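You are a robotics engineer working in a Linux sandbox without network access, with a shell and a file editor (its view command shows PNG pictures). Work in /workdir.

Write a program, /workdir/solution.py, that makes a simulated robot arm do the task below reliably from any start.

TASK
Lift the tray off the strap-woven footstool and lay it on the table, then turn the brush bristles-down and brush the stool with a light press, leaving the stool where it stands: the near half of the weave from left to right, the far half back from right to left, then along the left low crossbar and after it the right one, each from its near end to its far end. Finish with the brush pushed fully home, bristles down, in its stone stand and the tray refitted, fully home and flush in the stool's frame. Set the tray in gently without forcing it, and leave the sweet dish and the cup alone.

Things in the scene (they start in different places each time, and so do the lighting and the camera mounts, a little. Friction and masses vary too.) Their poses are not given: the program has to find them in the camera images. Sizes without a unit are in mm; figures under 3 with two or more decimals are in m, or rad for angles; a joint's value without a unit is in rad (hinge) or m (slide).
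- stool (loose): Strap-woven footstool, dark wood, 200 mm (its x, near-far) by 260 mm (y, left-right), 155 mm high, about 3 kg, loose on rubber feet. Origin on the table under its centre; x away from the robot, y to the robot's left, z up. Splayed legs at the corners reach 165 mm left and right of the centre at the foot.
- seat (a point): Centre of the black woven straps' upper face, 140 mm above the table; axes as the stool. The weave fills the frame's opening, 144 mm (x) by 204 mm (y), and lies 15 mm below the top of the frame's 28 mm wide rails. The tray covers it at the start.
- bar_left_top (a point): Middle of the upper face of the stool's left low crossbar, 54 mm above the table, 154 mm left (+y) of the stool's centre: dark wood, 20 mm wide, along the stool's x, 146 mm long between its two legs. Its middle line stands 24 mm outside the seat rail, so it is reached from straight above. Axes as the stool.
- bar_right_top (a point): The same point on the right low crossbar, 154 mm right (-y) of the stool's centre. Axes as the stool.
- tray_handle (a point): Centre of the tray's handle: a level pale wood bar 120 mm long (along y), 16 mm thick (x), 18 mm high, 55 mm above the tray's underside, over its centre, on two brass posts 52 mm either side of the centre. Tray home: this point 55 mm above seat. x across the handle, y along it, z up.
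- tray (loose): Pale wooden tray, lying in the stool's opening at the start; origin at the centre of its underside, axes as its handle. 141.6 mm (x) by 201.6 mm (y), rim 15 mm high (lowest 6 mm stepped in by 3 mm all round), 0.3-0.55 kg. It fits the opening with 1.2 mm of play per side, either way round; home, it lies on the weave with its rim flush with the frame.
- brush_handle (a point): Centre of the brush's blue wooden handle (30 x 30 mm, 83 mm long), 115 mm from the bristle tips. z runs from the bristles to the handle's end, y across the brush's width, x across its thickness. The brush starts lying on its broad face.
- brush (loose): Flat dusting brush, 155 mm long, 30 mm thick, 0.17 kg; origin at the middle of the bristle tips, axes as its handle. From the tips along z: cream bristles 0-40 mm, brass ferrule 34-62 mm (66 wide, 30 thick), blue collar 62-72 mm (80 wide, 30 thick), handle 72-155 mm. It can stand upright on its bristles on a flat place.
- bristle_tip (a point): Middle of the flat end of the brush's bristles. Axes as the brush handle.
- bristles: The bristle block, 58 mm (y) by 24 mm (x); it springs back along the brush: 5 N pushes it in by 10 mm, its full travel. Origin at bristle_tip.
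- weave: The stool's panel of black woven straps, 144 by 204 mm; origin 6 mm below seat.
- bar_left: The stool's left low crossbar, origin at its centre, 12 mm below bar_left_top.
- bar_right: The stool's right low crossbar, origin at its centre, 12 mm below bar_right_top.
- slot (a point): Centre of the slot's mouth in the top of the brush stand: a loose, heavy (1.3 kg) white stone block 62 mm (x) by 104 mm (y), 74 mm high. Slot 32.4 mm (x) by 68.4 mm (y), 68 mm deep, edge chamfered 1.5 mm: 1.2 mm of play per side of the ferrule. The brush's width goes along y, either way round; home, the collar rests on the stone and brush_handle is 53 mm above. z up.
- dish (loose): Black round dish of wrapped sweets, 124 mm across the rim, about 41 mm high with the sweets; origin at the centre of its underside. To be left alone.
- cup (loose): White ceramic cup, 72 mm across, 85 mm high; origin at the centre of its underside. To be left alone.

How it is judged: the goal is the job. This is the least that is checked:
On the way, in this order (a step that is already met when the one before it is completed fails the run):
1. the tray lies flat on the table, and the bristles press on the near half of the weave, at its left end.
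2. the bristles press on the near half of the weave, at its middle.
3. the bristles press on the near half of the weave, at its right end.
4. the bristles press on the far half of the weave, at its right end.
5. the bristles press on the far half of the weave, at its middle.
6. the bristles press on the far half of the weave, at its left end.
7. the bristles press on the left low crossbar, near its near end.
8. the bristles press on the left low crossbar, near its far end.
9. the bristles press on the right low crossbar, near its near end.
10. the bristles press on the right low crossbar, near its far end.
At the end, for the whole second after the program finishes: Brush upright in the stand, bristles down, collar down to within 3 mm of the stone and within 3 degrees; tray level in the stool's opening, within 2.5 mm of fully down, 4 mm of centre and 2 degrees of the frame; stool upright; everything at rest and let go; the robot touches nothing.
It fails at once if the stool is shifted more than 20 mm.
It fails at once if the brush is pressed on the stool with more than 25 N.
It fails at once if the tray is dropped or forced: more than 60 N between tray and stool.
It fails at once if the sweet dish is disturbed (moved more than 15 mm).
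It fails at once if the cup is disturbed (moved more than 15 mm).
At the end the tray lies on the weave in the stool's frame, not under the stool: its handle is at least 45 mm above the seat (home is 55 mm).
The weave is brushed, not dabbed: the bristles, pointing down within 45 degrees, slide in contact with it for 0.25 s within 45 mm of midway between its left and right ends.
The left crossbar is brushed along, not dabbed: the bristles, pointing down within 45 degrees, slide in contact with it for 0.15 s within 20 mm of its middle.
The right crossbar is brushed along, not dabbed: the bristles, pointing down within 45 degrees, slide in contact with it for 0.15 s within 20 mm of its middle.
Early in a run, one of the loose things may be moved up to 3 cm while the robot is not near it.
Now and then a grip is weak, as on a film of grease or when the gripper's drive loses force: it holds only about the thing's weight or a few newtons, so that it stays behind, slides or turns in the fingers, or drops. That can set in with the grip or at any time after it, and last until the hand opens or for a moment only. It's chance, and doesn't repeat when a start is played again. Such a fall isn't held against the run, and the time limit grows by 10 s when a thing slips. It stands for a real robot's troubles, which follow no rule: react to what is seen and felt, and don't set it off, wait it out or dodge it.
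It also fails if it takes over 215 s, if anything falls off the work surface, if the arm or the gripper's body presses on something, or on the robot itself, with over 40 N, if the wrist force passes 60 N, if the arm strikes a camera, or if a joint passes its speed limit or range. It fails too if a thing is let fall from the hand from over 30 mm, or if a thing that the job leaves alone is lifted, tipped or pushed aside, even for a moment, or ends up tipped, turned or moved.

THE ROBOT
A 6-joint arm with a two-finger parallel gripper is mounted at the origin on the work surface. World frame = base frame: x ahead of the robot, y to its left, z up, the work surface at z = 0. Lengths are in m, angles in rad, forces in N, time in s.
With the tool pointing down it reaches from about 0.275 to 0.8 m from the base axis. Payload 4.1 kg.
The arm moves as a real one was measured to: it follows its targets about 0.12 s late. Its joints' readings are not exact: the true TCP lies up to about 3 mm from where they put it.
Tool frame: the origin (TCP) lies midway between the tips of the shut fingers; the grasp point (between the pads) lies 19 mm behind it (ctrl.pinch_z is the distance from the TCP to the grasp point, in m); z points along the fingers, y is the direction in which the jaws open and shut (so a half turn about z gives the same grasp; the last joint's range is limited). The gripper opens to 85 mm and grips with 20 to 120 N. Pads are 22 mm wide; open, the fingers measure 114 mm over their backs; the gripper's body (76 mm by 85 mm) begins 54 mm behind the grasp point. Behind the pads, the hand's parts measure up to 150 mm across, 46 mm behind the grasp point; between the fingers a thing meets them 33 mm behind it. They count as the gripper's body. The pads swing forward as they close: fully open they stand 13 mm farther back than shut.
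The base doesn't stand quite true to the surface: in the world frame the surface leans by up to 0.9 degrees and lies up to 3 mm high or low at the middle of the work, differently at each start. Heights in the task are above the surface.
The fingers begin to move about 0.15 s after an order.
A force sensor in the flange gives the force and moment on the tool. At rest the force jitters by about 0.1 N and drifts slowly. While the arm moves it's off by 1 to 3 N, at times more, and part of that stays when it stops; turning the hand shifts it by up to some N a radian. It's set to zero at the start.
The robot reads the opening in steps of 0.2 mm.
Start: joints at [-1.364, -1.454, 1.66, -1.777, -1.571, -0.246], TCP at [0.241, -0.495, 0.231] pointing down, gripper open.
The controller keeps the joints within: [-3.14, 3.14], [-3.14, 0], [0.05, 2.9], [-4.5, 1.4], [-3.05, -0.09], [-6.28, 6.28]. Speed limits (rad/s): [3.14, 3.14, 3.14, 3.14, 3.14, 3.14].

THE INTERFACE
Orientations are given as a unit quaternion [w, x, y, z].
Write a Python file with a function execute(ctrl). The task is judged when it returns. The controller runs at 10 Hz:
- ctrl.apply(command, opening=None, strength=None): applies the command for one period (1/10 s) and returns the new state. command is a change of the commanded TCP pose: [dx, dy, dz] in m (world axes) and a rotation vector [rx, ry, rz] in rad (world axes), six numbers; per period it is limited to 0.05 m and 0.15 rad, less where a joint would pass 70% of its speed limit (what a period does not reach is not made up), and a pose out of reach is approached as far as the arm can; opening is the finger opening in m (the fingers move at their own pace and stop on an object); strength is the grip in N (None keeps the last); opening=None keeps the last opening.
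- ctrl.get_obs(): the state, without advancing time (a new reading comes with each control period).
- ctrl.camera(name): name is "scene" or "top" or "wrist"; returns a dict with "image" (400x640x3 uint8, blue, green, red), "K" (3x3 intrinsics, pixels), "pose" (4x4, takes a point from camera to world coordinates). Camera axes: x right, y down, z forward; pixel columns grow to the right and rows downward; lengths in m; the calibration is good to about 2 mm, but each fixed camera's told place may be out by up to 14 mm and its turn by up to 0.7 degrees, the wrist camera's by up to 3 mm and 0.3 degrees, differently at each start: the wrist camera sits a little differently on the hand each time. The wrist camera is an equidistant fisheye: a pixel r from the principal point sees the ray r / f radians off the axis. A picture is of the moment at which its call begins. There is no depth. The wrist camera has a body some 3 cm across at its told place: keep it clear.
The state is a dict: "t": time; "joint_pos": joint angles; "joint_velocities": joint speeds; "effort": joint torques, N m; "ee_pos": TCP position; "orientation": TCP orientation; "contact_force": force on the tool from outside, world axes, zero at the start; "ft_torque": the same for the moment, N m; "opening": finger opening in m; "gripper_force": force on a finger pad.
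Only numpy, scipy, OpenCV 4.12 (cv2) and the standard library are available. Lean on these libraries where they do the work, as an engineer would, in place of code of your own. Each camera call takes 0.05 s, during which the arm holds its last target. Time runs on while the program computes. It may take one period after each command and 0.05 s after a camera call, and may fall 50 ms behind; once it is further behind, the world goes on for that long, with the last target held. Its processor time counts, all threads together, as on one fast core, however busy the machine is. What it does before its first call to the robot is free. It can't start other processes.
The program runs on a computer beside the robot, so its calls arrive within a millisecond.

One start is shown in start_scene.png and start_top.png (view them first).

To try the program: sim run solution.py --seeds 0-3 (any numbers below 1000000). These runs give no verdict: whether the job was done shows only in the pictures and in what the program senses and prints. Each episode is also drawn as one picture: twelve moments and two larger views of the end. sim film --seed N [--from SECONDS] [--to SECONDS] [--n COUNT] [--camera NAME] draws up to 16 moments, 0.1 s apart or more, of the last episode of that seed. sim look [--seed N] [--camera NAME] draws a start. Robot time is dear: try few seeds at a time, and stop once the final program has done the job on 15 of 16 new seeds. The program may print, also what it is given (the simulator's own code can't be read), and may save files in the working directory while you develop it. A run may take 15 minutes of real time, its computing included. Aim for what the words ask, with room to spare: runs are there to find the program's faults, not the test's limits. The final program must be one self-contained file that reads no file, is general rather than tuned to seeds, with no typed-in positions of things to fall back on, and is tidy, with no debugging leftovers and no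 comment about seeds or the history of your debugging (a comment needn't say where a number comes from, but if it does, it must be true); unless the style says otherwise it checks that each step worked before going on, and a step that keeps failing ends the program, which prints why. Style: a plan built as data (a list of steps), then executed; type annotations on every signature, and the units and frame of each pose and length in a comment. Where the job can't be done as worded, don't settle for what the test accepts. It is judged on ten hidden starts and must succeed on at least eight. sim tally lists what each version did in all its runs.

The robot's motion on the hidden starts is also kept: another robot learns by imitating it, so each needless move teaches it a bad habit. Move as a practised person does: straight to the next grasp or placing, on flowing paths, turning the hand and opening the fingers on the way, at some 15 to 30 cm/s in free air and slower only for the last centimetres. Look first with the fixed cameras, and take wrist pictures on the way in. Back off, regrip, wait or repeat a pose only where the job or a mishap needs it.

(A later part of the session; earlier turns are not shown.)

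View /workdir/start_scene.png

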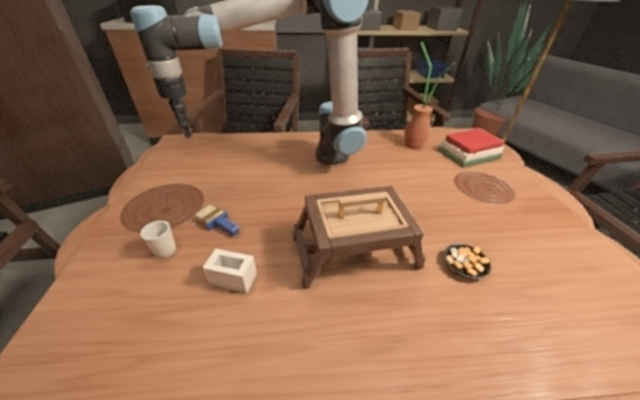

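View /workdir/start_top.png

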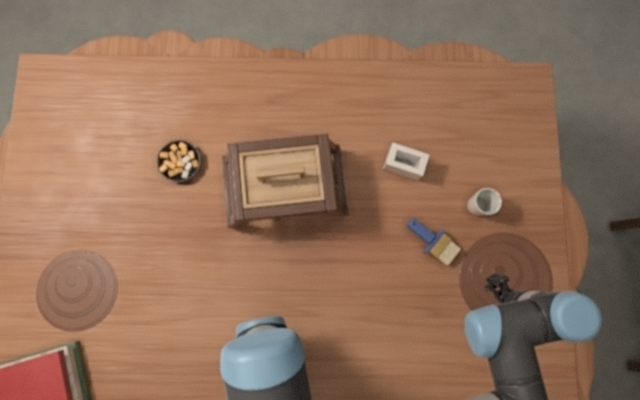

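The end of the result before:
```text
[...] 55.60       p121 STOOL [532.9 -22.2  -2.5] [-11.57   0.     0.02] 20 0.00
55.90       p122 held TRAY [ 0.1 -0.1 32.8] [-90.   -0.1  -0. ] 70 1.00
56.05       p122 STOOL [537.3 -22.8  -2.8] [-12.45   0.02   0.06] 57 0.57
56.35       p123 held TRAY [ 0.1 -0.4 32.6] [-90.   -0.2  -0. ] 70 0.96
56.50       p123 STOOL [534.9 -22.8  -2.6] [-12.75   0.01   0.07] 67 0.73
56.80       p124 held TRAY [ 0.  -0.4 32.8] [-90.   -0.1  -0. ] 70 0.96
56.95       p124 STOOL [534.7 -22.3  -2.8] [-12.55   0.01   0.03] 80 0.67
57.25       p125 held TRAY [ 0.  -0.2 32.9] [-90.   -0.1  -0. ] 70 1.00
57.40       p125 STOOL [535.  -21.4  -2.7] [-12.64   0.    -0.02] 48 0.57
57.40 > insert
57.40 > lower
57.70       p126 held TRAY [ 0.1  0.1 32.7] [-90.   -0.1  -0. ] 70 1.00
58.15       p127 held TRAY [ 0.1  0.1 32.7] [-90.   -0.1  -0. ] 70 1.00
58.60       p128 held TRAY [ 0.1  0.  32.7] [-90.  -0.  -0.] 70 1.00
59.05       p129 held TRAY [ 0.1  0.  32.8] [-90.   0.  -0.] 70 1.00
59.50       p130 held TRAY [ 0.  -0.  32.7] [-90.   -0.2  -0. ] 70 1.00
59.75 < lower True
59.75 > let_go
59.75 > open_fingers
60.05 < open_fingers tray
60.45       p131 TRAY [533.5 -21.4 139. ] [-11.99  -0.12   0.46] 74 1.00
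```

```bash
cd /workdir; python3 dev/show.py 2 12.2 13.3 o;echo; python3 dev/show.py 2 16.1 17.5 o; echo; python3 dev/show.py 3 12.4 13.3 o;echo; python3 dev/show.py 3 16.1 17 o; echo; python3 dev/show.py 3 36.6 38.6 oe; echo;  python3 dev/show.py 3 42.2 51.3 oe; python3 dev/pv.py 3 26 27 28 29 30 31 77 78 83 113 122 124
```

View /workdir/pics/z.png

```text
12.24    [ 434.5 -410.7   11.2] F[-2.2  2.8  2.3] M[ 0.76 -0.84 -0.06] op46.0 g0
12.34    [ 433.9 -411.3   10.1] F[-1.7  2.   2. ] M[ 0.76 -0.83 -0.07] op46.0 g0
12.44    [ 433.8 -411.4    9.8] F[-2.   2.1  2.4] M[ 0.77 -0.83 -0.05] op40.0 g0
12.54    [ 433.9 -411.5   10. ] F[-1.3  2.7  2.6] M[ 0.77 -0.86  0.01] op28.7 g89
12.69    [ 433.8 -411.4   10.4] F[-2.4  2.7  0.4] M[ 1.07 -1.13 -0.07] op28.7 g89
12.79    [ 433.7 -411.3   13.7] F[-2.5  1.9  0.1] M[ 0.95 -1.03 -0.07] op29.2 g50
12.89    [ 433.7 -411.3   20.5] F[-1.   2.3 -0.7] M[ 1.08 -1.15 -0.06] op28.4 g92
12.99    [ 433.9 -410.3   30.4] F[-1.3  0.4 -0.5] M[ 1.04 -1.18 -0.01] op28.4 g92
13.14    [ 434.6 -406.8   43.5] F[-2.1  2.9  1.4] M[ 0.99 -1.01 -0.08] op28.4 g93
13.24    [ 434.5 -406.2   43.8] F[-1.9  2.4  0.3] M[ 1.01 -1.06 -0.07] op28.4 g93

16.19    [ 435.7 -403.9    9.7] F[-2.1  2.   1.8] M[ 0.79 -0.8  -0.04] op40.0 g0
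16.29    [ 435.8 -404.1   10. ] F[-1.4  2.7  2.2] M[ 0.82 -0.79 -0.04] op28.7 g89
16.44    [ 435.7 -403.9   10.3] F[-2.1  2.8 -0.2] M[ 1.12 -1.11 -0.08] op28.7 g89
16.54    [ 435.6 -403.8   13.6] F[-2.5  2.5 -0.4] M[ 1.13 -1.11 -0.09] op28.7 g89
16.64    [ 435.6 -403.9   20.5] F[-1.6  2.2 -0.2] M[ 1.11 -1.13 -0.06] op28.7 g89
16.74    [ 435.8 -402.9   30.4] F[-1.8  3.  -0.6] M[ 1.08 -1.13 -0.04] op28.7 g89
16.89    [ 436.5 -397.4   45.8] F[-1.3  0.9 -0.7] M[ 0.97 -1.05  0.01] op28.7 g87
16.99    [ 437.5 -388.2   58.1] F[-2.5  1.6  0.5] M[ 1.01 -1.02 -0.  ] op28.4 g93
17.09    [ 439.3 -373.4   73. ] F[-2.4  1.6 -1.1] M[ 0.98 -0.94 -0.02] op28.4 g93
17.19    [ 441.5 -354.3   89.2] F[-2.1  3.1 -2.5] M[ 0.98 -0.81 -0.04] op28.4 g93
17.34    [ 443.7 -334.7  106.5] F[-2.3  2.  -1.5] M[ 1.06 -0.67 -0.1 ] op28.4 g94
17.44    [ 442.3 -334.5  109. ] F[-2.3  2.3 -0.6] M[ 0.97 -0.67 -0.09] op28.4 g93

12.45    [ 439.8 -376.4    4.9] F[-0.9 -0.7  0.6] M[ 0.62 -0.99  0.02] op46.0 g0
12.55    [ 439.7 -376.5    4.6] F[-0.9 -1.   0.3] M[ 0.63 -0.99 -0.  ] op40.0 g0
12.65    [ 439.7 -376.7    4.8] F[-0.5 -1.3  0.7] M[ 0.65 -1.1   0.12] op28.7 g89
12.80    [ 439.6 -376.5    5.2] F[-1.1 -0.4 -1.4] M[ 0.86 -1.35 -0.  ] op28.7 g89
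12.90    [ 439.5 -376.4    8.5] F[-1.4 -0.3 -1.2] M[ 0.74 -1.15 -0.01] op29.6 g30
13.00    [ 439.6 -376.4   15.4] F[-1.1 -0.9 -2.2] M[ 0.85 -1.36  0.01] op28.7 g92
13.10    [ 439.7 -375.5   25.3] F[-0.2 -0.6 -2. ] M[ 0.82 -1.38  0.06] op28.7 g92
13.25    [ 440.6 -372.2   38.9] F[-1.1  0.3  0.3] M[ 0.8  -1.2  -0.01] op28.7 g92

16.15    [ 441.6 -370.     3.3] F[-1.2 -0.6  0.5] M[ 0.64 -0.98  0.01] op40.0 g0
16.25    [ 441.6 -370.2    3.3] F[ 0.4 -0.7  0.6] M[ 0.63 -1.01  0.1 ] op28.9 g89
16.40    [ 441.4 -370.1    3.7] F[-0.2 -0.7 -2. ] M[ 0.88 -1.34 -0.02] op28.9 g89
16.50    [ 441.4 -370.     7. ] F[-0.3 -0.8 -2. ] M[ 0.88 -1.34 -0.  ] op28.9 g89
16.60    [ 441.4 -370.    13.8] F[-1.5 -1.  -1.5] M[ 0.88 -1.34  0.01] op28.9 g89
16.70    [ 441.6 -369.1   23.8] F[-1.8 -1.2 -1.9] M[ 0.84 -1.36  0.06] op28.9 g89
16.85    [ 442.5 -364.    39.9] F[-0.5 -2.  -2.6] M[ 0.83 -1.37  0.07] op28.9 g89
16.95    [ 444.  -355.3   53.3] F[ 0.1 -1.9 -1.5] M[ 0.82 -1.26  0.06] op28.9 g89

36.65    [ 649.9 -291.6  175.1] F[-2.3 -0.9 -1.8] M[-0.14  1.43  0.06] op28.9 g89
36.75    [ 649.9 -291.6  171.1] F[-2.5 -0.7 -2.3] M[-0.16  1.45  0.03] op28.9 g89
36.85    [ 649.9 -291.6  166.8] F[-1.9 -0.1 -2.8] M[-0.14  1.48  0.05] op28.9 g89
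36.95    [ 649.9 -291.6  162.8] F[-2.6  0.  -2.6] M[-0.14  1.48  0.06] op28.9 g89
37.10    [ 649.9 -291.6  159.3] F[-1.7 -0.5 -2.2] M[-0.17  1.45  0.04] op28.9 g89
37.20    [ 649.9 -291.6  157.6] F[-2.2 -0.9 -2.7] M[-0.15  1.47  0.04] op28.9 g89
37.30    [ 649.9 -291.6  156.3] F[-2.1 -0.4 -2.3] M[-0.15  1.47  0.04] op28.9 g89
37.40    [ 649.9 -291.6  155.3] F[-2.3  0.3 -2.3] M[-0.16  1.46  0.06] op28.9 g89
37.55    [ 649.9 -291.6  154.3] F[-2.5 -0.3 -2. ] M[-0.14  1.46  0.04] op28.9 g89
37.65    [ 649.9 -291.6  153.4] F[-1.7 -0.7 -1.9] M[-0.13  1.45  0.05] op28.9 g89
37.75    [ 650.  -291.6  152.2] F[-2.6 -0.3  5.3] M[0.23 0.36 0.1 ] op28.9 g90
37.75 < lower True
37.85    [ 650.4 -291.7  152.1] F[-2.8 -0.3  8.4] M[ 0.42 -0.03  0.17] op28.9 g90
38.00    [ 650.  -291.6  152.7] F[-2.6 -0.6 -2.1] M[-0.15  1.47  0.04] op28.9 g89
38.10    [ 650.  -291.6  153.1] F[-2.2 -1.  -2.9] M[-0.14  1.47  0.06] op28.9 g89
38.20    [ 649.9 -291.6  153.6] F[-2.3 -0.6 -3.3] M[-0.15  1.45  0.06] op28.9 g89
38.30    [ 650.  -291.6  154.1] F[-2.5 -0.8 -2.9] M[-0.15  1.45  0.06] op28.9 g89
38.45    [ 650.  -291.6  154.2] F[-2.4 -0.9 -2.7] M[-0.15  1.47  0.05] op28.9 g89
38.55    [ 650.  -291.6  154.2] F[-2.3 -0.8 -2.7] M[-0.15  1.46  0.06] op28.9 g89

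42.25    [ 650.4 -291.2  154.8] F[-2.3 -1.  -2.2] M[-0.14  1.47  0.05] op28.9 g89
42.35    [ 650.4 -291.2  153.9] F[-2.  -1.  -1.9] M[-0.15  1.46  0.06] op28.9 g89
42.50    [ 650.5 -291.2  152.3] F[-2.3 -0.4  3.7] M[0.16 0.64 0.11] op28.9 g89
42.50 < lower True
42.60    [ 650.8 -291.3  152.1] F[-2.7 -0.3  6.3] M[0.32 0.3  0.15] op28.9 g90
42.70    [ 650.5 -291.3  152.8] F[-2.6 -1.3 -2.4] M[-0.16  1.48  0.05] op28.9 g89
42.80    [ 650.5 -291.2  153.4] F[-2.6 -0.3 -2.6] M[-0.15  1.46  0.06] op28.9 g89
42.95    [ 650.5 -291.2  154. ] F[-2.6 -1.3 -2.6] M[-0.17  1.46  0.07] op28.9 g89
43.05    [ 650.5 -291.3  154.4] F[-2.5 -1.  -2.6] M[-0.15  1.46  0.06] op28.9 g89
43.15    [ 650.5 -291.2  154.5] F[-2.6 -0.8 -2.5] M[-0.16  1.46  0.07] op28.9 g89
43.25    [ 650.3 -291.3  154.5] F[-2.9 -1.1 -2.7] M[-0.16  1.44  0.08] op28.9 g89
43.40    [ 650.  -291.3  154.5] F[-2.2 -0.8 -2.6] M[-0.17  1.46  0.04] op28.9 g89
43.50    [ 649.6 -291.3  154.5] F[-2.2 -0.6 -2.4] M[-0.14  1.45  0.04] op28.9 g89
43.60    [ 649.  -291.4  154.5] F[-2.  -0.4 -2.4] M[-0.15  1.46  0.06] op28.9 g89
43.70    [ 648.5 -291.4  154.6] F[-0.4 -0.4 -2.6] M[-0.13  0.97  0.05] op28.9 g89
43.85    [ 648.5 -291.3  154.6] F[-2.1 -0.3 -2.5] M[-0.14  1.42  0.06] op28.9 g89
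43.95    [ 649.9 -291.3  154.5] F[-1.8 -1.  -3.3] M[-0.17  1.43  0.06] op28.9 g89
44.05    [ 650.4 -291.2  154.5] F[-2.2 -0.9 -3.1] M[-0.17  1.44  0.06] op28.9 g89
44.15    [ 650.5 -291.2  154.5] F[-2.3 -0.9 -3. ] M[-0.16  1.46  0.05] op28.9 g89
44.30    [ 650.7 -291.2  154.5] F[-2.3 -0.9 -3. ] M[-0.16  1.45  0.05] op28.9 g89
44.40    [ 650.9 -291.2  154.5] F[-2.5 -0.7 -3. ] M[-0.16  1.44  0.04] op28.9 g89
44.50    [ 651.4 -291.2  154.5] F[-2.5 -1.  -2.7] M[-0.15  1.47  0.06] op28.9 g89
44.60    [ 651.9 -291.1  154.5] F[-2.4 -0.4 -2.9] M[-0.16  1.46  0.06] op28.9 g89
44.75    [ 652.6 -291.   154.5] F[-2.5 -0.2 -2.7] M[-0.17  1.46  0.06] op28.9 g89
44.85    [ 653.1 -291.   154.5] F[-2.8 -0.1 -2.5] M[-0.18  1.47  0.06] op28.9 g89
44.95    [ 653.7 -290.9  154.5] F[-2.7 -0.9 -2.5] M[-0.14  1.46  0.05] op28.9 g89
45.05    [ 654.3 -290.9  154.5] F[-2.8 -0.4 -2.3] M[-0.17  1.48  0.05] op28.9 g89
45.20    [ 655.  -290.8  154.5] F[-2.7 -0.4 -2.6] M[-0.15  1.47  0.05] op28.9 g89
45.30    [ 655.5 -290.7  154.5] F[-2.7 -0.4 -2.5] M[-0.17  1.45  0.07] op28.9 g89
45.40    [ 656.1 -290.7  154.5] F[-2.6 -0.2 -2.9] M[-0.17  1.44  0.04] op28.9 g89
45.50    [ 656.7 -290.6  154.4] F[-3.9 -0.8 -3.1] M[-0.18  1.76  0.09] op28.9 g89
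45.65    [ 657.3 -290.6  154.3] F[-4.6 -1.1 -2.4] M[-0.2   2.11  0.07] op28.9 g89
45.75    [ 656.8 -290.7  154.4] F[-1.4 -0.6 -3. ] M[-0.14  1.34  0.07] op28.9 g89
45.85    [ 654.1 -290.9  154.5] F[-3.2 -0.4 -2.6] M[-0.18  1.47  0.05] op28.9 g89
45.95    [ 653.1 -291.   154.5] F[-2.3 -0.4 -2.7] M[-0.16  1.48  0.04] op28.9 g89
46.10    [ 652.9 -291.   154.5] F[-2.2 -0.5 -2.8] M[-0.17  1.47  0.05] op28.9 g89
46.20    [ 652.9 -291.2  154.5] F[-1.8 -0.6 -2.8] M[-0.16  1.47  0.06] op28.9 g89
46.30    [ 652.9 -291.4  154.5] F[-1.8 -0.9 -3.2] M[-0.15  1.45  0.04] op28.9 g89
46.40    [ 653.  -291.9  154.5] F[-2.3 -0.2 -2.6] M[-0.13  1.46  0.06] op28.9 g89
46.55    [ 653.  -292.5  154.5] F[-1.9 -0.3 -2.9] M[-0.17  1.46  0.05] op28.9 g89
46.65    [ 653.1 -293.   154.5] F[-2.1 -0.1 -3.3] M[-0.16  1.46  0.07] op28.9 g89
46.75    [ 653.2 -293.6  154.5] F[-2.6 -0.3 -2.8] M[-0.16  1.47  0.05] op28.9 g89
46.85    [ 653.2 -294.2  154.5] F[-2.2 -0.4 -2.7] M[-0.16  1.46  0.05] op28.9 g89
47.00    [ 653.3 -294.9  154.5] F[-1.6 -1.  -2.6] M[-0.16  1.46  0.04] op28.9 g89
47.10    [ 653.3 -295.4  154.5] F[-2.4 -0.4 -3.2] M[-0.17  1.44  0.06] op28.9 g89
47.20    [ 653.4 -296.   154.5] F[-2.6 -0.5 -3.1] M[-0.15  1.45  0.07] op28.9 g89
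47.30    [ 653.5 -296.5  154.5] F[-2.7  1.3 -2.5] M[0.38 1.55 0.4 ] op28.9 g89
47.45    [ 653.4 -295.9  154.4] F[-2.1 -1.3 -2.3] M[-0.27  1.45 -0.06] op28.9 g89
47.55    [ 653.1 -292.5  154.5] F[-2.3 -0.5 -2.6] M[-0.1   1.45  0.1 ] op28.9 g89
47.65    [ 652.9 -291.2  154.5] F[-2.3 -0.4 -2.9] M[-0.15  1.46  0.07] op28.9 g89
47.75    [ 652.9 -291.   154.5] F[-2.4 -1.  -2.8] M[-0.15  1.46  0.05] op28.9 g89
47.90    [ 652.9 -290.8  154.5] F[-2.2 -0.4 -2.7] M[-0.17  1.45  0.05] op28.9 g89
48.00    [ 652.9 -290.5  154.5] F[-1.8 -0.7 -3. ] M[-0.16  1.46  0.06] op28.9 g89
48.10    [ 652.8 -290.1  154.5] F[-1.6 -0.8 -2.6] M[-0.16  1.45  0.03] op28.9 g89
48.20    [ 652.7 -289.6  154.5] F[-2.1 -0.8 -3.2] M[-0.17  1.45  0.06] op28.9 g89
48.35    [ 652.7 -288.9  154.5] F[-1.7 -1.  -2.8] M[-0.16  1.46  0.03] op28.9 g89
48.45    [ 652.6 -288.4  154.5] F[-1.7 -0.9 -2.5] M[-0.15  1.48  0.07] op28.9 g89
48.55    [ 652.6 -287.8  154.5] F[-1.8 -1.3 -2.3] M[-0.16  1.46  0.06] op28.9 g89
48.65    [ 652.5 -287.2  154.5] F[-2.2 -0.7 -3.1] M[-0.17  1.47  0.07] op28.9 g89
48.80    [ 652.4 -286.5  154.5] F[-1.8 -0.8 -3. ] M[-0.18  1.47  0.05] op28.9 g89
48.90    [ 652.4 -286.2  154.5] F[-1.7 -2.8 -3. ] M[-0.84  1.39 -0.42] op28.9 g89
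48.90 > lower
49.00    [ 652.4 -286.7  154.5] F[-2.8  0.8 -2.7] M[-0.05  1.46  0.14] op28.9 g89
49.10    [ 652.8 -289.9  154.3] F[-2.8 -0.4 -2.3] M[-0.21  1.45 -0.  ] op28.9 g89
49.25    [ 652.9 -291.2  153.7] F[-2.4 -0.4 -2.7] M[-0.17  1.44  0.04] op28.9 g89
49.35    [ 652.9 -291.3  152.3] F[-2.4 -0.1 -3. ] M[-0.17  1.43  0.04] op28.9 g89
49.45    [ 652.9 -291.3  149.9] F[-1.7 -0.9 -3.4] M[-0.17  1.46  0.06] op28.9 g89
49.55    [ 652.8 -291.3  146.6] F[-1.5 -0.5 -1.9] M[-0.14  1.46  0.06] op28.9 g89
49.70    [ 652.8 -291.3  141.8] F[-1.6  0.5 -2.3] M[-0.15  1.44  0.03] op28.9 g89
49.80    [ 652.8 -291.3  138.3] F[-2.3  0.2 -2.8] M[-0.15  1.46  0.05] op28.9 g89
49.90    [ 652.8 -291.3  134.7] F[-1.9 -0.5 -2.2] M[-0.16  1.48  0.05] op28.9 g89
50.00    [ 652.8 -291.3  132. ] F[-2.  -1.  -2.5] M[-0.15  1.49  0.05] op28.9 g89
50.15    [ 652.8 -291.3  129.8] F[-2.1 -0.4 -2.5] M[-0.13  1.46  0.06] op28.9 g89
50.25    [ 652.8 -291.3  129. ] F[-2.1 -0.8 -2.7] M[-0.14  1.47  0.05] op28.9 g89
50.35    [ 652.8 -291.3  128.4] F[-2.1 -0.4 -1.6] M[-0.16  1.46  0.05] op28.9 g89
50.45    [ 652.8 -291.3  127.8] F[-1.9 -0.1 -2.3] M[-0.16  1.45  0.05] op28.9 g89
50.60    [ 652.8 -291.3  127.1] F[-2.  -0.3 -2.6] M[-0.17  1.47  0.03] op28.9 g89
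50.70    [ 652.8 -291.3  126.6] F[-1.9 -0.8 -2.6] M[-0.16  1.46  0.05] op28.9 g89
50.80    [ 652.8 -291.3  126. ] F[-2.  -0.  -2.4] M[-0.17  1.46  0.04] op28.9 g89
50.90    [ 652.8 -291.3  125.4] F[-1.8  0.  -2.4] M[-0.16  1.47  0.05] op28.9 g89
51.05    [ 652.8 -291.3  124.8] F[-2.4 -0.1 -0.6] M[-0.08  1.28  0.07] op28.9 g89
51.15    [ 653.  -291.3  124.6] F[-3.1  0.5  2.6] M[0.16 0.81 0.13] op28.9 g90
51.15 < lower True
51.15 > let_go
51.15 > open_fingers
51.25    [ 653.1 -291.3  124.6] F[-3.1  0.6  2.1] M[0.19 0.81 0.16] op28.9 g90
```

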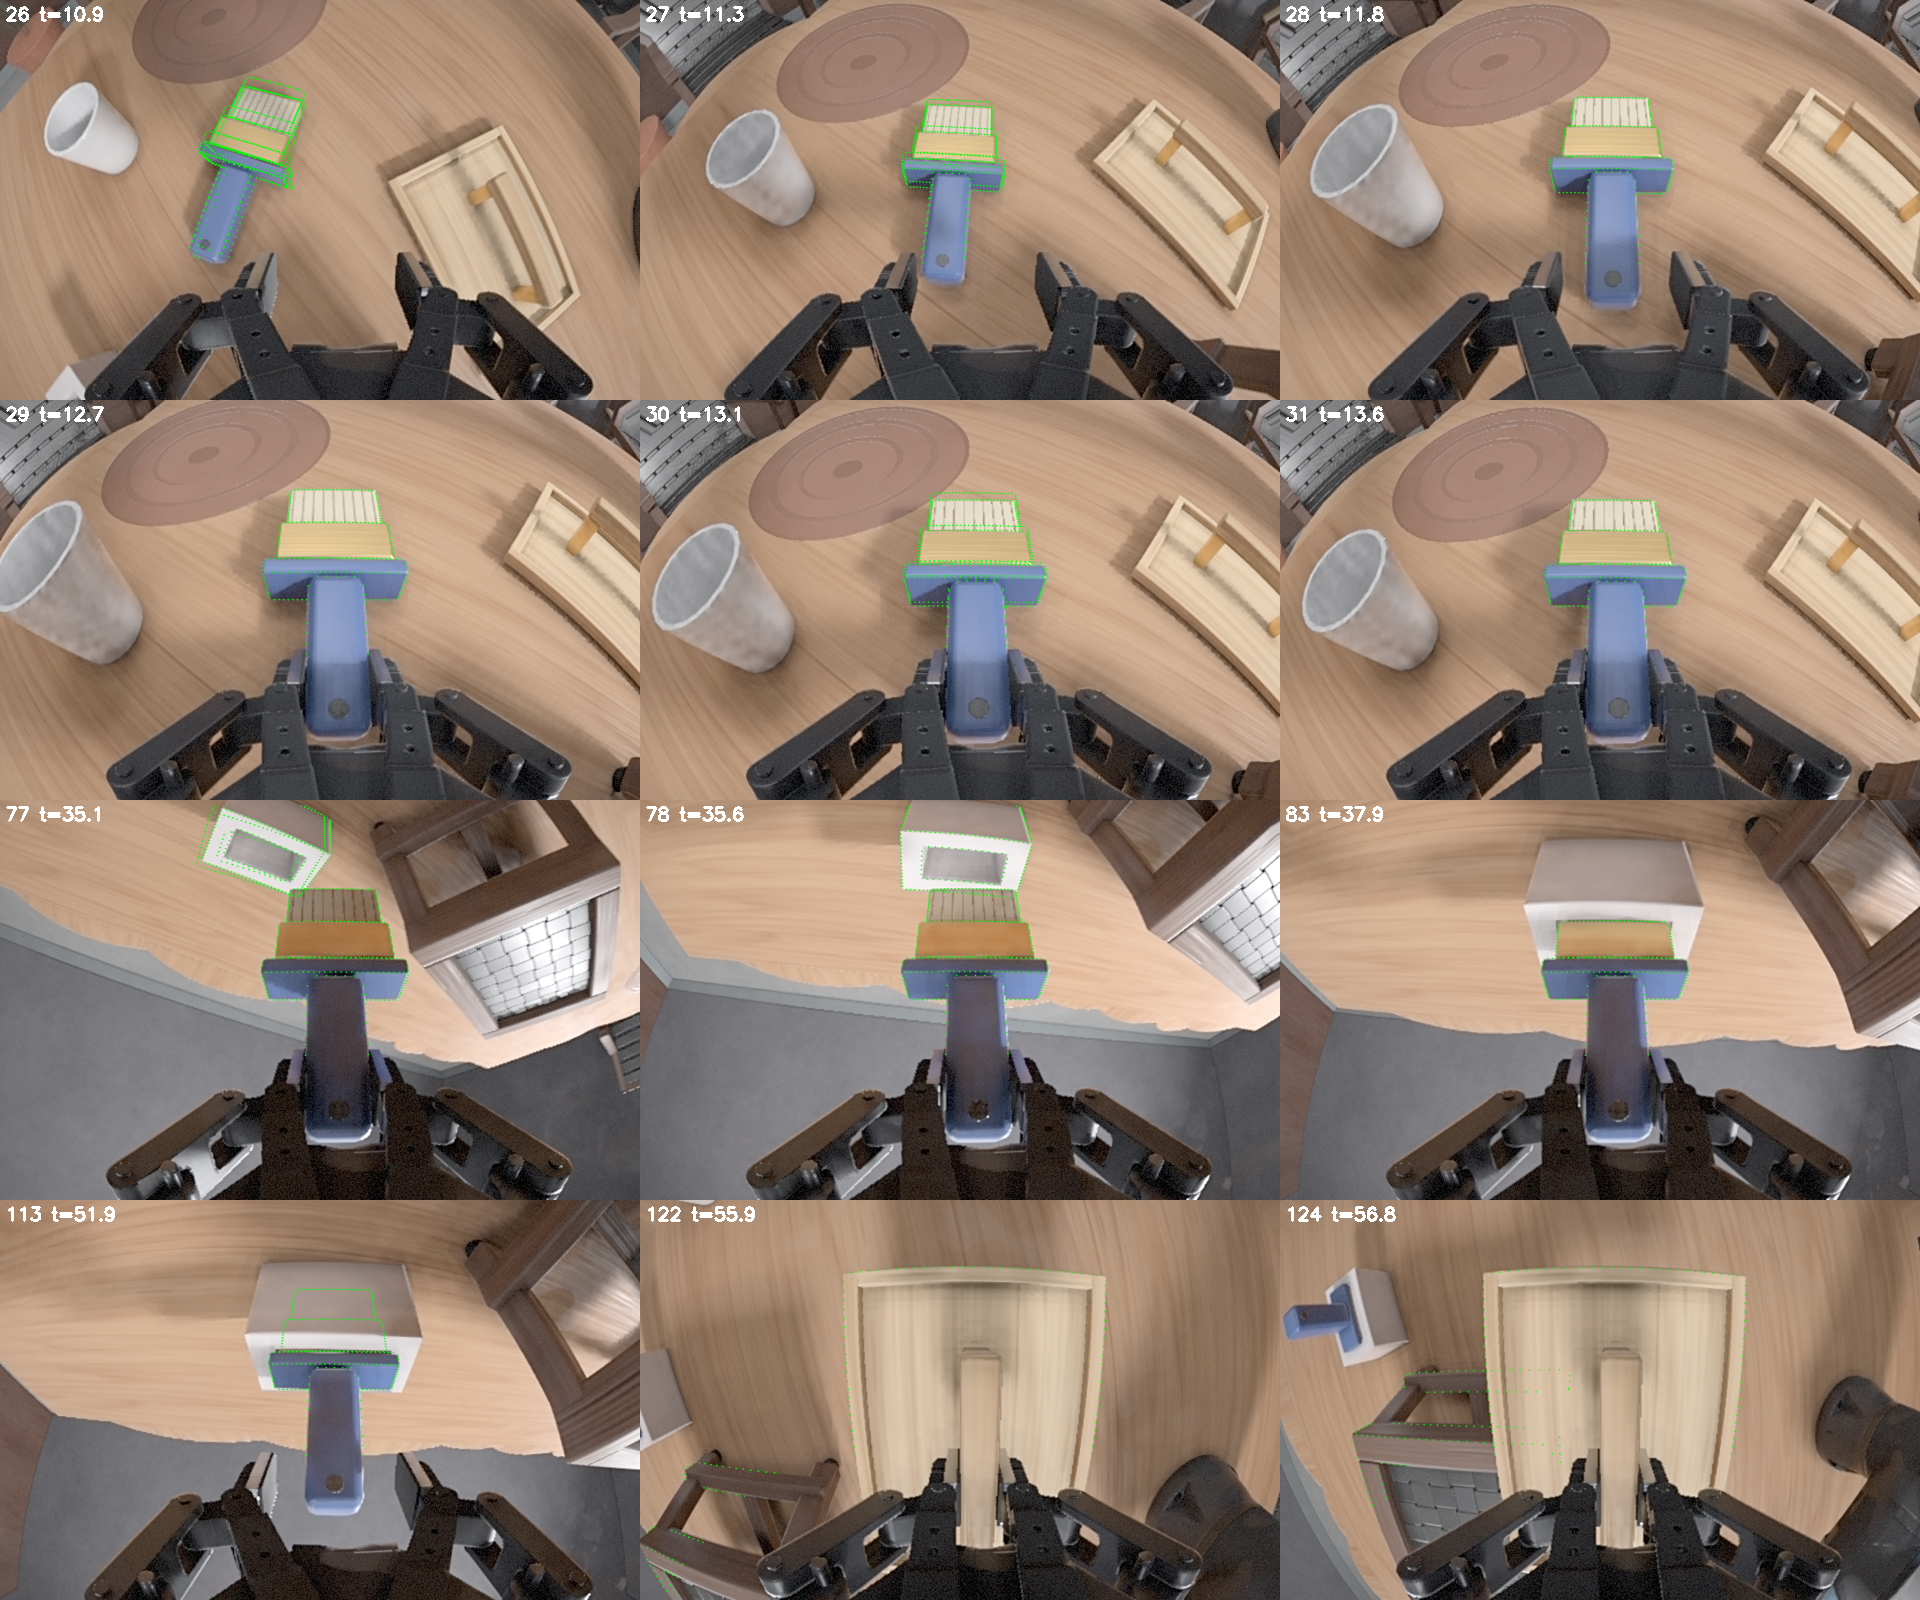

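```bash
cd /workdir; cat > dev/t11.py <<'E'
from tools import *
import sys
for n in sys.argv[1:]:
    r=load(n);o0=r['pics'][0]['obs'];T=tcp(o0);p=T[:3,3].copy();Q=R.from_matrix(T[:3,:3]);X=[];Y=[];last=o0;le=np.zeros(3);ls=np.zeros(3)
    for o in r['obs']:
        p+=o['cmd'][:3];Q=R.from_rotvec(o['cmd'][3:])*Q;e=p-o['ee_pos'];er=(Q*R.from_matrix(tcp(o)[:3,:3]).inv()).as_rotvec()
        jv=np.abs(o['joint_velocities'])
        if jv.max()>1.7:print('  fast %.1f'%o['t'],o['joint_velocities'],o['joint_pos'])
        if np.linalg.norm(o['cmd'][:3])<.0008 and np.linalg.norm(ls)<.002 and int(o['t']*10)%4==0:print('%.1f'%o['t'],(e*1e3).round(2).tolist(),np.degrees(er).round(2).tolist())
        if o['t']<12:
          long=o['t']-last['t']>.125
          for k in range(3):X.append([o['cmd'][k],le[k]*(not long),le[k]*long]);Y.append(e[k])
        last=o;le=e;ls=o['cmd'][:3]
    c=np.linalg.lstsq(np.array(X),np.array(Y),rcond=None)[0];print(c.round(3).tolist(),np.std(np.array(X)@c-Y)*1e3)
E
python3 dev/t11.py 2 3
cat > dev/t12.py <<'E'
from tools import *
import sys;sys.path.insert(0,'.');import solution as S
def view(r,k,thing):
    c=r['pics'][k];T=tcp(c['obs']);v=S.View(c['image'],c['K'],T@S.inv(r['mount'])@S.inv(T)@c['pose'],True,[(S.hand_boxes(c['obs']['opening']),T)])
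    if c['held'] and c['held']!=thing:v.screens.append((getattr(S,c['held'].upper()).solid+[[-.002],[.002]],T@c['grip']))
    if thing!='stool':v.screens.append((S.STOOL.solid,c['poses']['stool']))
    return v
if __name__=='__main__':
  for n,ks,kh,ends in ((3,range(77,84),111,111),(2,range(90,99),100,100)):
    r=load(n);c=r['pics'][kh];print('brush when in',fmt(tcp(c['obs'])@c['grip']))
    for k in ks:
        v=view(r,k,'stand');T=c['poses']['stand'];T=S.Thing('',S.STAND,T).steady_pose
        for i in range(3):f=S.fit_edges(S.STAND,T,v,np.array([.01,.01,.005,.006,.006,.1]),(6,4,3,2));T=S.Thing('',S.STAND,f.pose).steady_pose
        print(k,fmt(T),f.seen,'%.2f'%f.agreed)
  for n,ks in ((3,(1,2,25,26,27,28)),(2,(1,2,23,24,25,26,27)),(1,(1,22,23,24,25,26))):
    r=load(n);c=r['pics'][ks[-1]+1];print('held',fmt(tcp(c['obs'])@r['pics'][ks[-1]+2]['grip']@S.inv(S.BRUSH.rest)))
    for k in ks[1:]:
        v=view(r,k,'brush');T=S.Thing('',S.BRUSH,r['pics'][4 if k<4 else ks[-1]+1]['poses']['brush']).steady_pose
        for i in range(3):f=S.fit_edges(S.BRUSH,T,v,np.array([.005,.01,.01,.1,.006,.006]),(6,4,3,2));T=S.Thing('',S.BRUSH,f.pose).steady_pose
        print(k,fmt(T@S.inv(S.BRUSH.rest)),f.seen,'%.2f'%f.agreed)
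E
python3 dev/t12.py
```

```text
7.3 [0.27, -0.22, -0.61] [-0.04, -0.05, -0.0]
7.6 [0.22, -0.19, -0.34] [-0.03, -0.04, 0.0]
8.1 [-0.01, -0.05, -0.55] [-0.01, -0.0, -0.0]
10.9 [0.16, -0.32, 0.08] [-0.07, 0.04, -0.09]
12.4 [0.03, 0.0, -0.06] [-0.0, -0.0, 0.0]
14.0 [0.05, -0.12, 0.15] [-0.03, -0.01, 0.0]
16.1 [-0.3, -0.53, -0.5] [-0.0, -0.01, -0.1]
19.7 [0.04, -0.04, 0.2] [-0.01, -0.01, -0.0]
20.0 [0.03, -0.04, 0.05] [-0.01, -0.01, -0.0]
21.2 [-0.01, 0.01, -0.03] [0.0, 0.0, -0.0]
  fast 40.8 [ 0.3 -0.7  1.1 -1.6  0.3  1.7] [-0.5 -1.3  1.5 -1.5 -0.8  1.2]
  fast 41.0 [ 0.4 -0.5  0.8 -1.8 -0.1  2. ] [-0.4 -1.5  1.7 -1.8 -0.8  1.6]
  fast 41.1 [ 0.5 -0.4  0.7 -1.8 -0.3  2.1] [-0.4 -1.5  1.8 -2.  -0.8  1.8]
  fast 41.2 [ 0.6 -0.2  0.6 -1.7 -0.5  2.1] [-0.3 -1.5  1.8 -2.2 -0.8  2. ]
  fast 41.5 [ 0.8  0.   0.3 -1.2 -1.   1.7] [-0.2 -1.6  1.9 -2.5 -1.   2.4]
45.3 [-0.09, 0.09, -0.77] [0.0, 0.0, 0.01]
45.6 [-0.1, 0.09, -0.68] [0.0, 0.01, 0.01]
46.1 [-0.11, 0.11, -0.69] [0.0, 0.01, 0.01]
46.4 [-0.27, 0.03, -1.24] [-0.03, 0.09, 0.02]
50.8 [-0.1, 0.12, -0.18] [0.02, 0.02, -0.0]
54.9 [0.27, -0.04, -0.32] [-0.01, -0.07, 0.0]
55.2 [0.02, -0.03, -0.36] [-0.01, -0.01, -0.0]
[0.84, 0.247, 0.093] 0.17128619112412055
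4.0 [-0.07, 0.05, -0.2] [0.01, 0.02, 0.0]
7.6 [0.17, -0.29, -0.43] [-0.05, -0.03, 0.0]
8.1 [0.17, -0.31, -0.42] [-0.05, -0.03, -0.0]
8.4 [0.16, -0.28, -0.43] [-0.05, -0.03, -0.0]
8.8 [0.12, -0.21, -0.49] [-0.04, -0.02, 0.0]
9.2 [-0.03, 0.05, 0.13] [0.01, 0.01, 0.0]
12.4 [-0.15, -0.16, -0.32] [-0.0, -0.01, -0.03]
14.0 [0.07, -0.11, -0.21] [-0.03, -0.01, 0.0]
20.0 [0.03, -0.0, -0.17] [-0.0, -0.01, 0.0]
27.2 [0.05, -0.01, -0.15] [-0.0, -0.02, 0.0]
38.5 [0.08, -0.02, 0.23] [-0.02, -0.03, 0.0]
39.2 [0.09, -0.02, 0.25] [-0.02, -0.03, 0.01]
42.8 [0.09, -0.01, 0.84] [-0.01, -0.03, 0.01]
43.2 [-0.19, -0.04, 0.24] [-0.02, -0.03, 0.01]
43.6 [-0.55, -0.1, 0.27] [-0.02, -0.03, 0.01]
44.0 [0.21, -0.04, 0.28] [-0.02, -0.03, 0.0]
44.4 [0.54, 0.03, 0.25] [-0.02, -0.03, 0.01]
44.9 [0.73, 0.04, 0.25] [-0.02, -0.03, 0.01]
45.2 [0.65, 0.03, 0.24] [-0.02, -0.03, 0.0]
45.6 [0.79, 0.11, 0.42] [-0.02, -0.06, 0.02]
46.4 [0.15, -0.64, 0.23] [-0.02, -0.03, 0.0]
46.9 [0.15, -0.7, 0.26] [-0.02, -0.03, 0.0]
47.2 [0.15, -0.67, 0.22] [-0.02, -0.03, 0.01]
47.6 [0.05, 0.19, 0.23] [-0.02, -0.03, -0.0]
48.0 [0.04, 0.42, 0.24] [-0.02, -0.03, 0.01]
48.5 [0.03, 0.64, 0.26] [-0.02, -0.03, 0.01]
48.8 [0.03, 0.54, 0.24] [-0.02, -0.03, 0.0]
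50.5 [0.1, -0.01, -0.41] [-0.02, -0.03, 0.01]
50.8 [0.09, -0.02, -0.43] [-0.02, -0.03, 0.0]
54.8 [0.13, 0.03, -0.32] [-0.02, -0.03, -0.03]
59.6 [0.13, -0.02, -0.25] [-0.01, -0.03, 0.0]
60.0 [-0.0, 0.02, 0.02] [0.0, 0.0, 0.0]
[0.845, 0.244, 0.09] 0.21525069827325177
brush when in [ 649.7 -291.7   10.1] [-174.23    0.      0.  ]
77 [ 646.4 -293.1   -2.9] [5.34 0.   0.  ] 138 0.84
78 [ 647.1 -292.    -3.5] [5.45 0.   0.  ] 127 0.90
79 [ 647.1 -291.7   -4. ] [5.6 0.  0. ] 144 0.57
80 [ 647.  -291.8   -3.8] [5.43 0.   0.  ] 140 0.60
81 [ 646.9 -291.9   -3.9] [5.17 0.   0.  ] 132 0.62
82 [ 646.9 -291.9   -3.8] [4.83 0.   0.  ] 126 0.73
83 [ 646.7 -291.8   -4. ] [5.16 0.   0.  ] 126 0.75
brush when in [604.2 330.    9.4] [177.65   0.01   0.  ]
90 [605.  326.7  -0.7] [-2.57  0.    0.  ] 143 0.17
91 [604.3 328.7  -1.5] [-2.47  0.    0.  ] 191 0.42
92 [604.7 330.4  -3.6] [-2.41  0.    0.  ] 125 0.92
93 [604.3 330.4  -3.5] [-2.3  0.   0. ] 111 0.79
94 [603.9 330.3  -3.4] [-2.42  0.    0.  ] 140 0.82
95 [603.8 330.3  -3.6] [-2.25  0.    0.  ] 136 0.72
96 [603.8 330.3  -3.4] [-2.09  0.    0.  ] 124 0.67
97 [603.8 330.2  -3.5] [-2.12  0.    0.  ] 123 0.77
98 [603.2 330.2  -3.5] [-2.16  0.    0.  ] 127 0.75
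held [ 406.5 -397.2   -8.5] [-148.13   -0.64    0.  ]
2 [ 408.  -402.5   -1.5] [-148.59    0.      0.  ] 223 0.79
25 [ 407.3 -398.2   -6.2] [-147.53    0.      0.  ] 223 0.82
26 [ 407.6 -400.1  -11.1] [-147.45    0.      0.  ] 255 0.50
27 [ 406.4 -397.4   -9.1] [-147.74    0.      0.  ] 251 0.87
28 [ 406.9 -396.9   -8.2] [-148.14    0.      0.  ] 247 0.81
held [ 405.4 -438.6   -3. ] [-136.31   -1.31   -0.02]
2 [ 419.5 -418.5   -6.7] [-136.37    0.      0.  ] 223 0.83
23 [ 406.8 -438.2   -3.3] [-136.06    0.      0.  ] 228 0.79
24 [ 407.8 -435.5    0.5] [-135.93    0.      0.  ] 257 0.00
25 [ 407.3 -436.7   -0.8] [-136.15    0.      0.  ] 253 0.65
26 [ 407.6 -436.2   -0.1] [-136.19    0.      0.  ] 251 0.45
27 [ 406.3 -437.7   -2.4] [-136.27    0.      0.  ] 245 0.67
held [ 436.2 -373.8   -3.6] [-152.3    -0.81    0.01]
22 [ 437.8 -375.3   -4.4] [-151.56    0.      0.  ] 253 0.20
23 [ 437.3 -375.2   -5.4] [-151.28    0.      0.  ] 256 0.20
24 [ 436.4 -374.7   -5.3] [-151.17    0.      0.  ] 251 0.70
25 [ 435.6 -374.5   -5.1] [-152.01    0.      0.  ] 251 0.82
26 [ 435.7 -373.7   -3.9] [-152.06    0.      0.  ] 245 0.73
```

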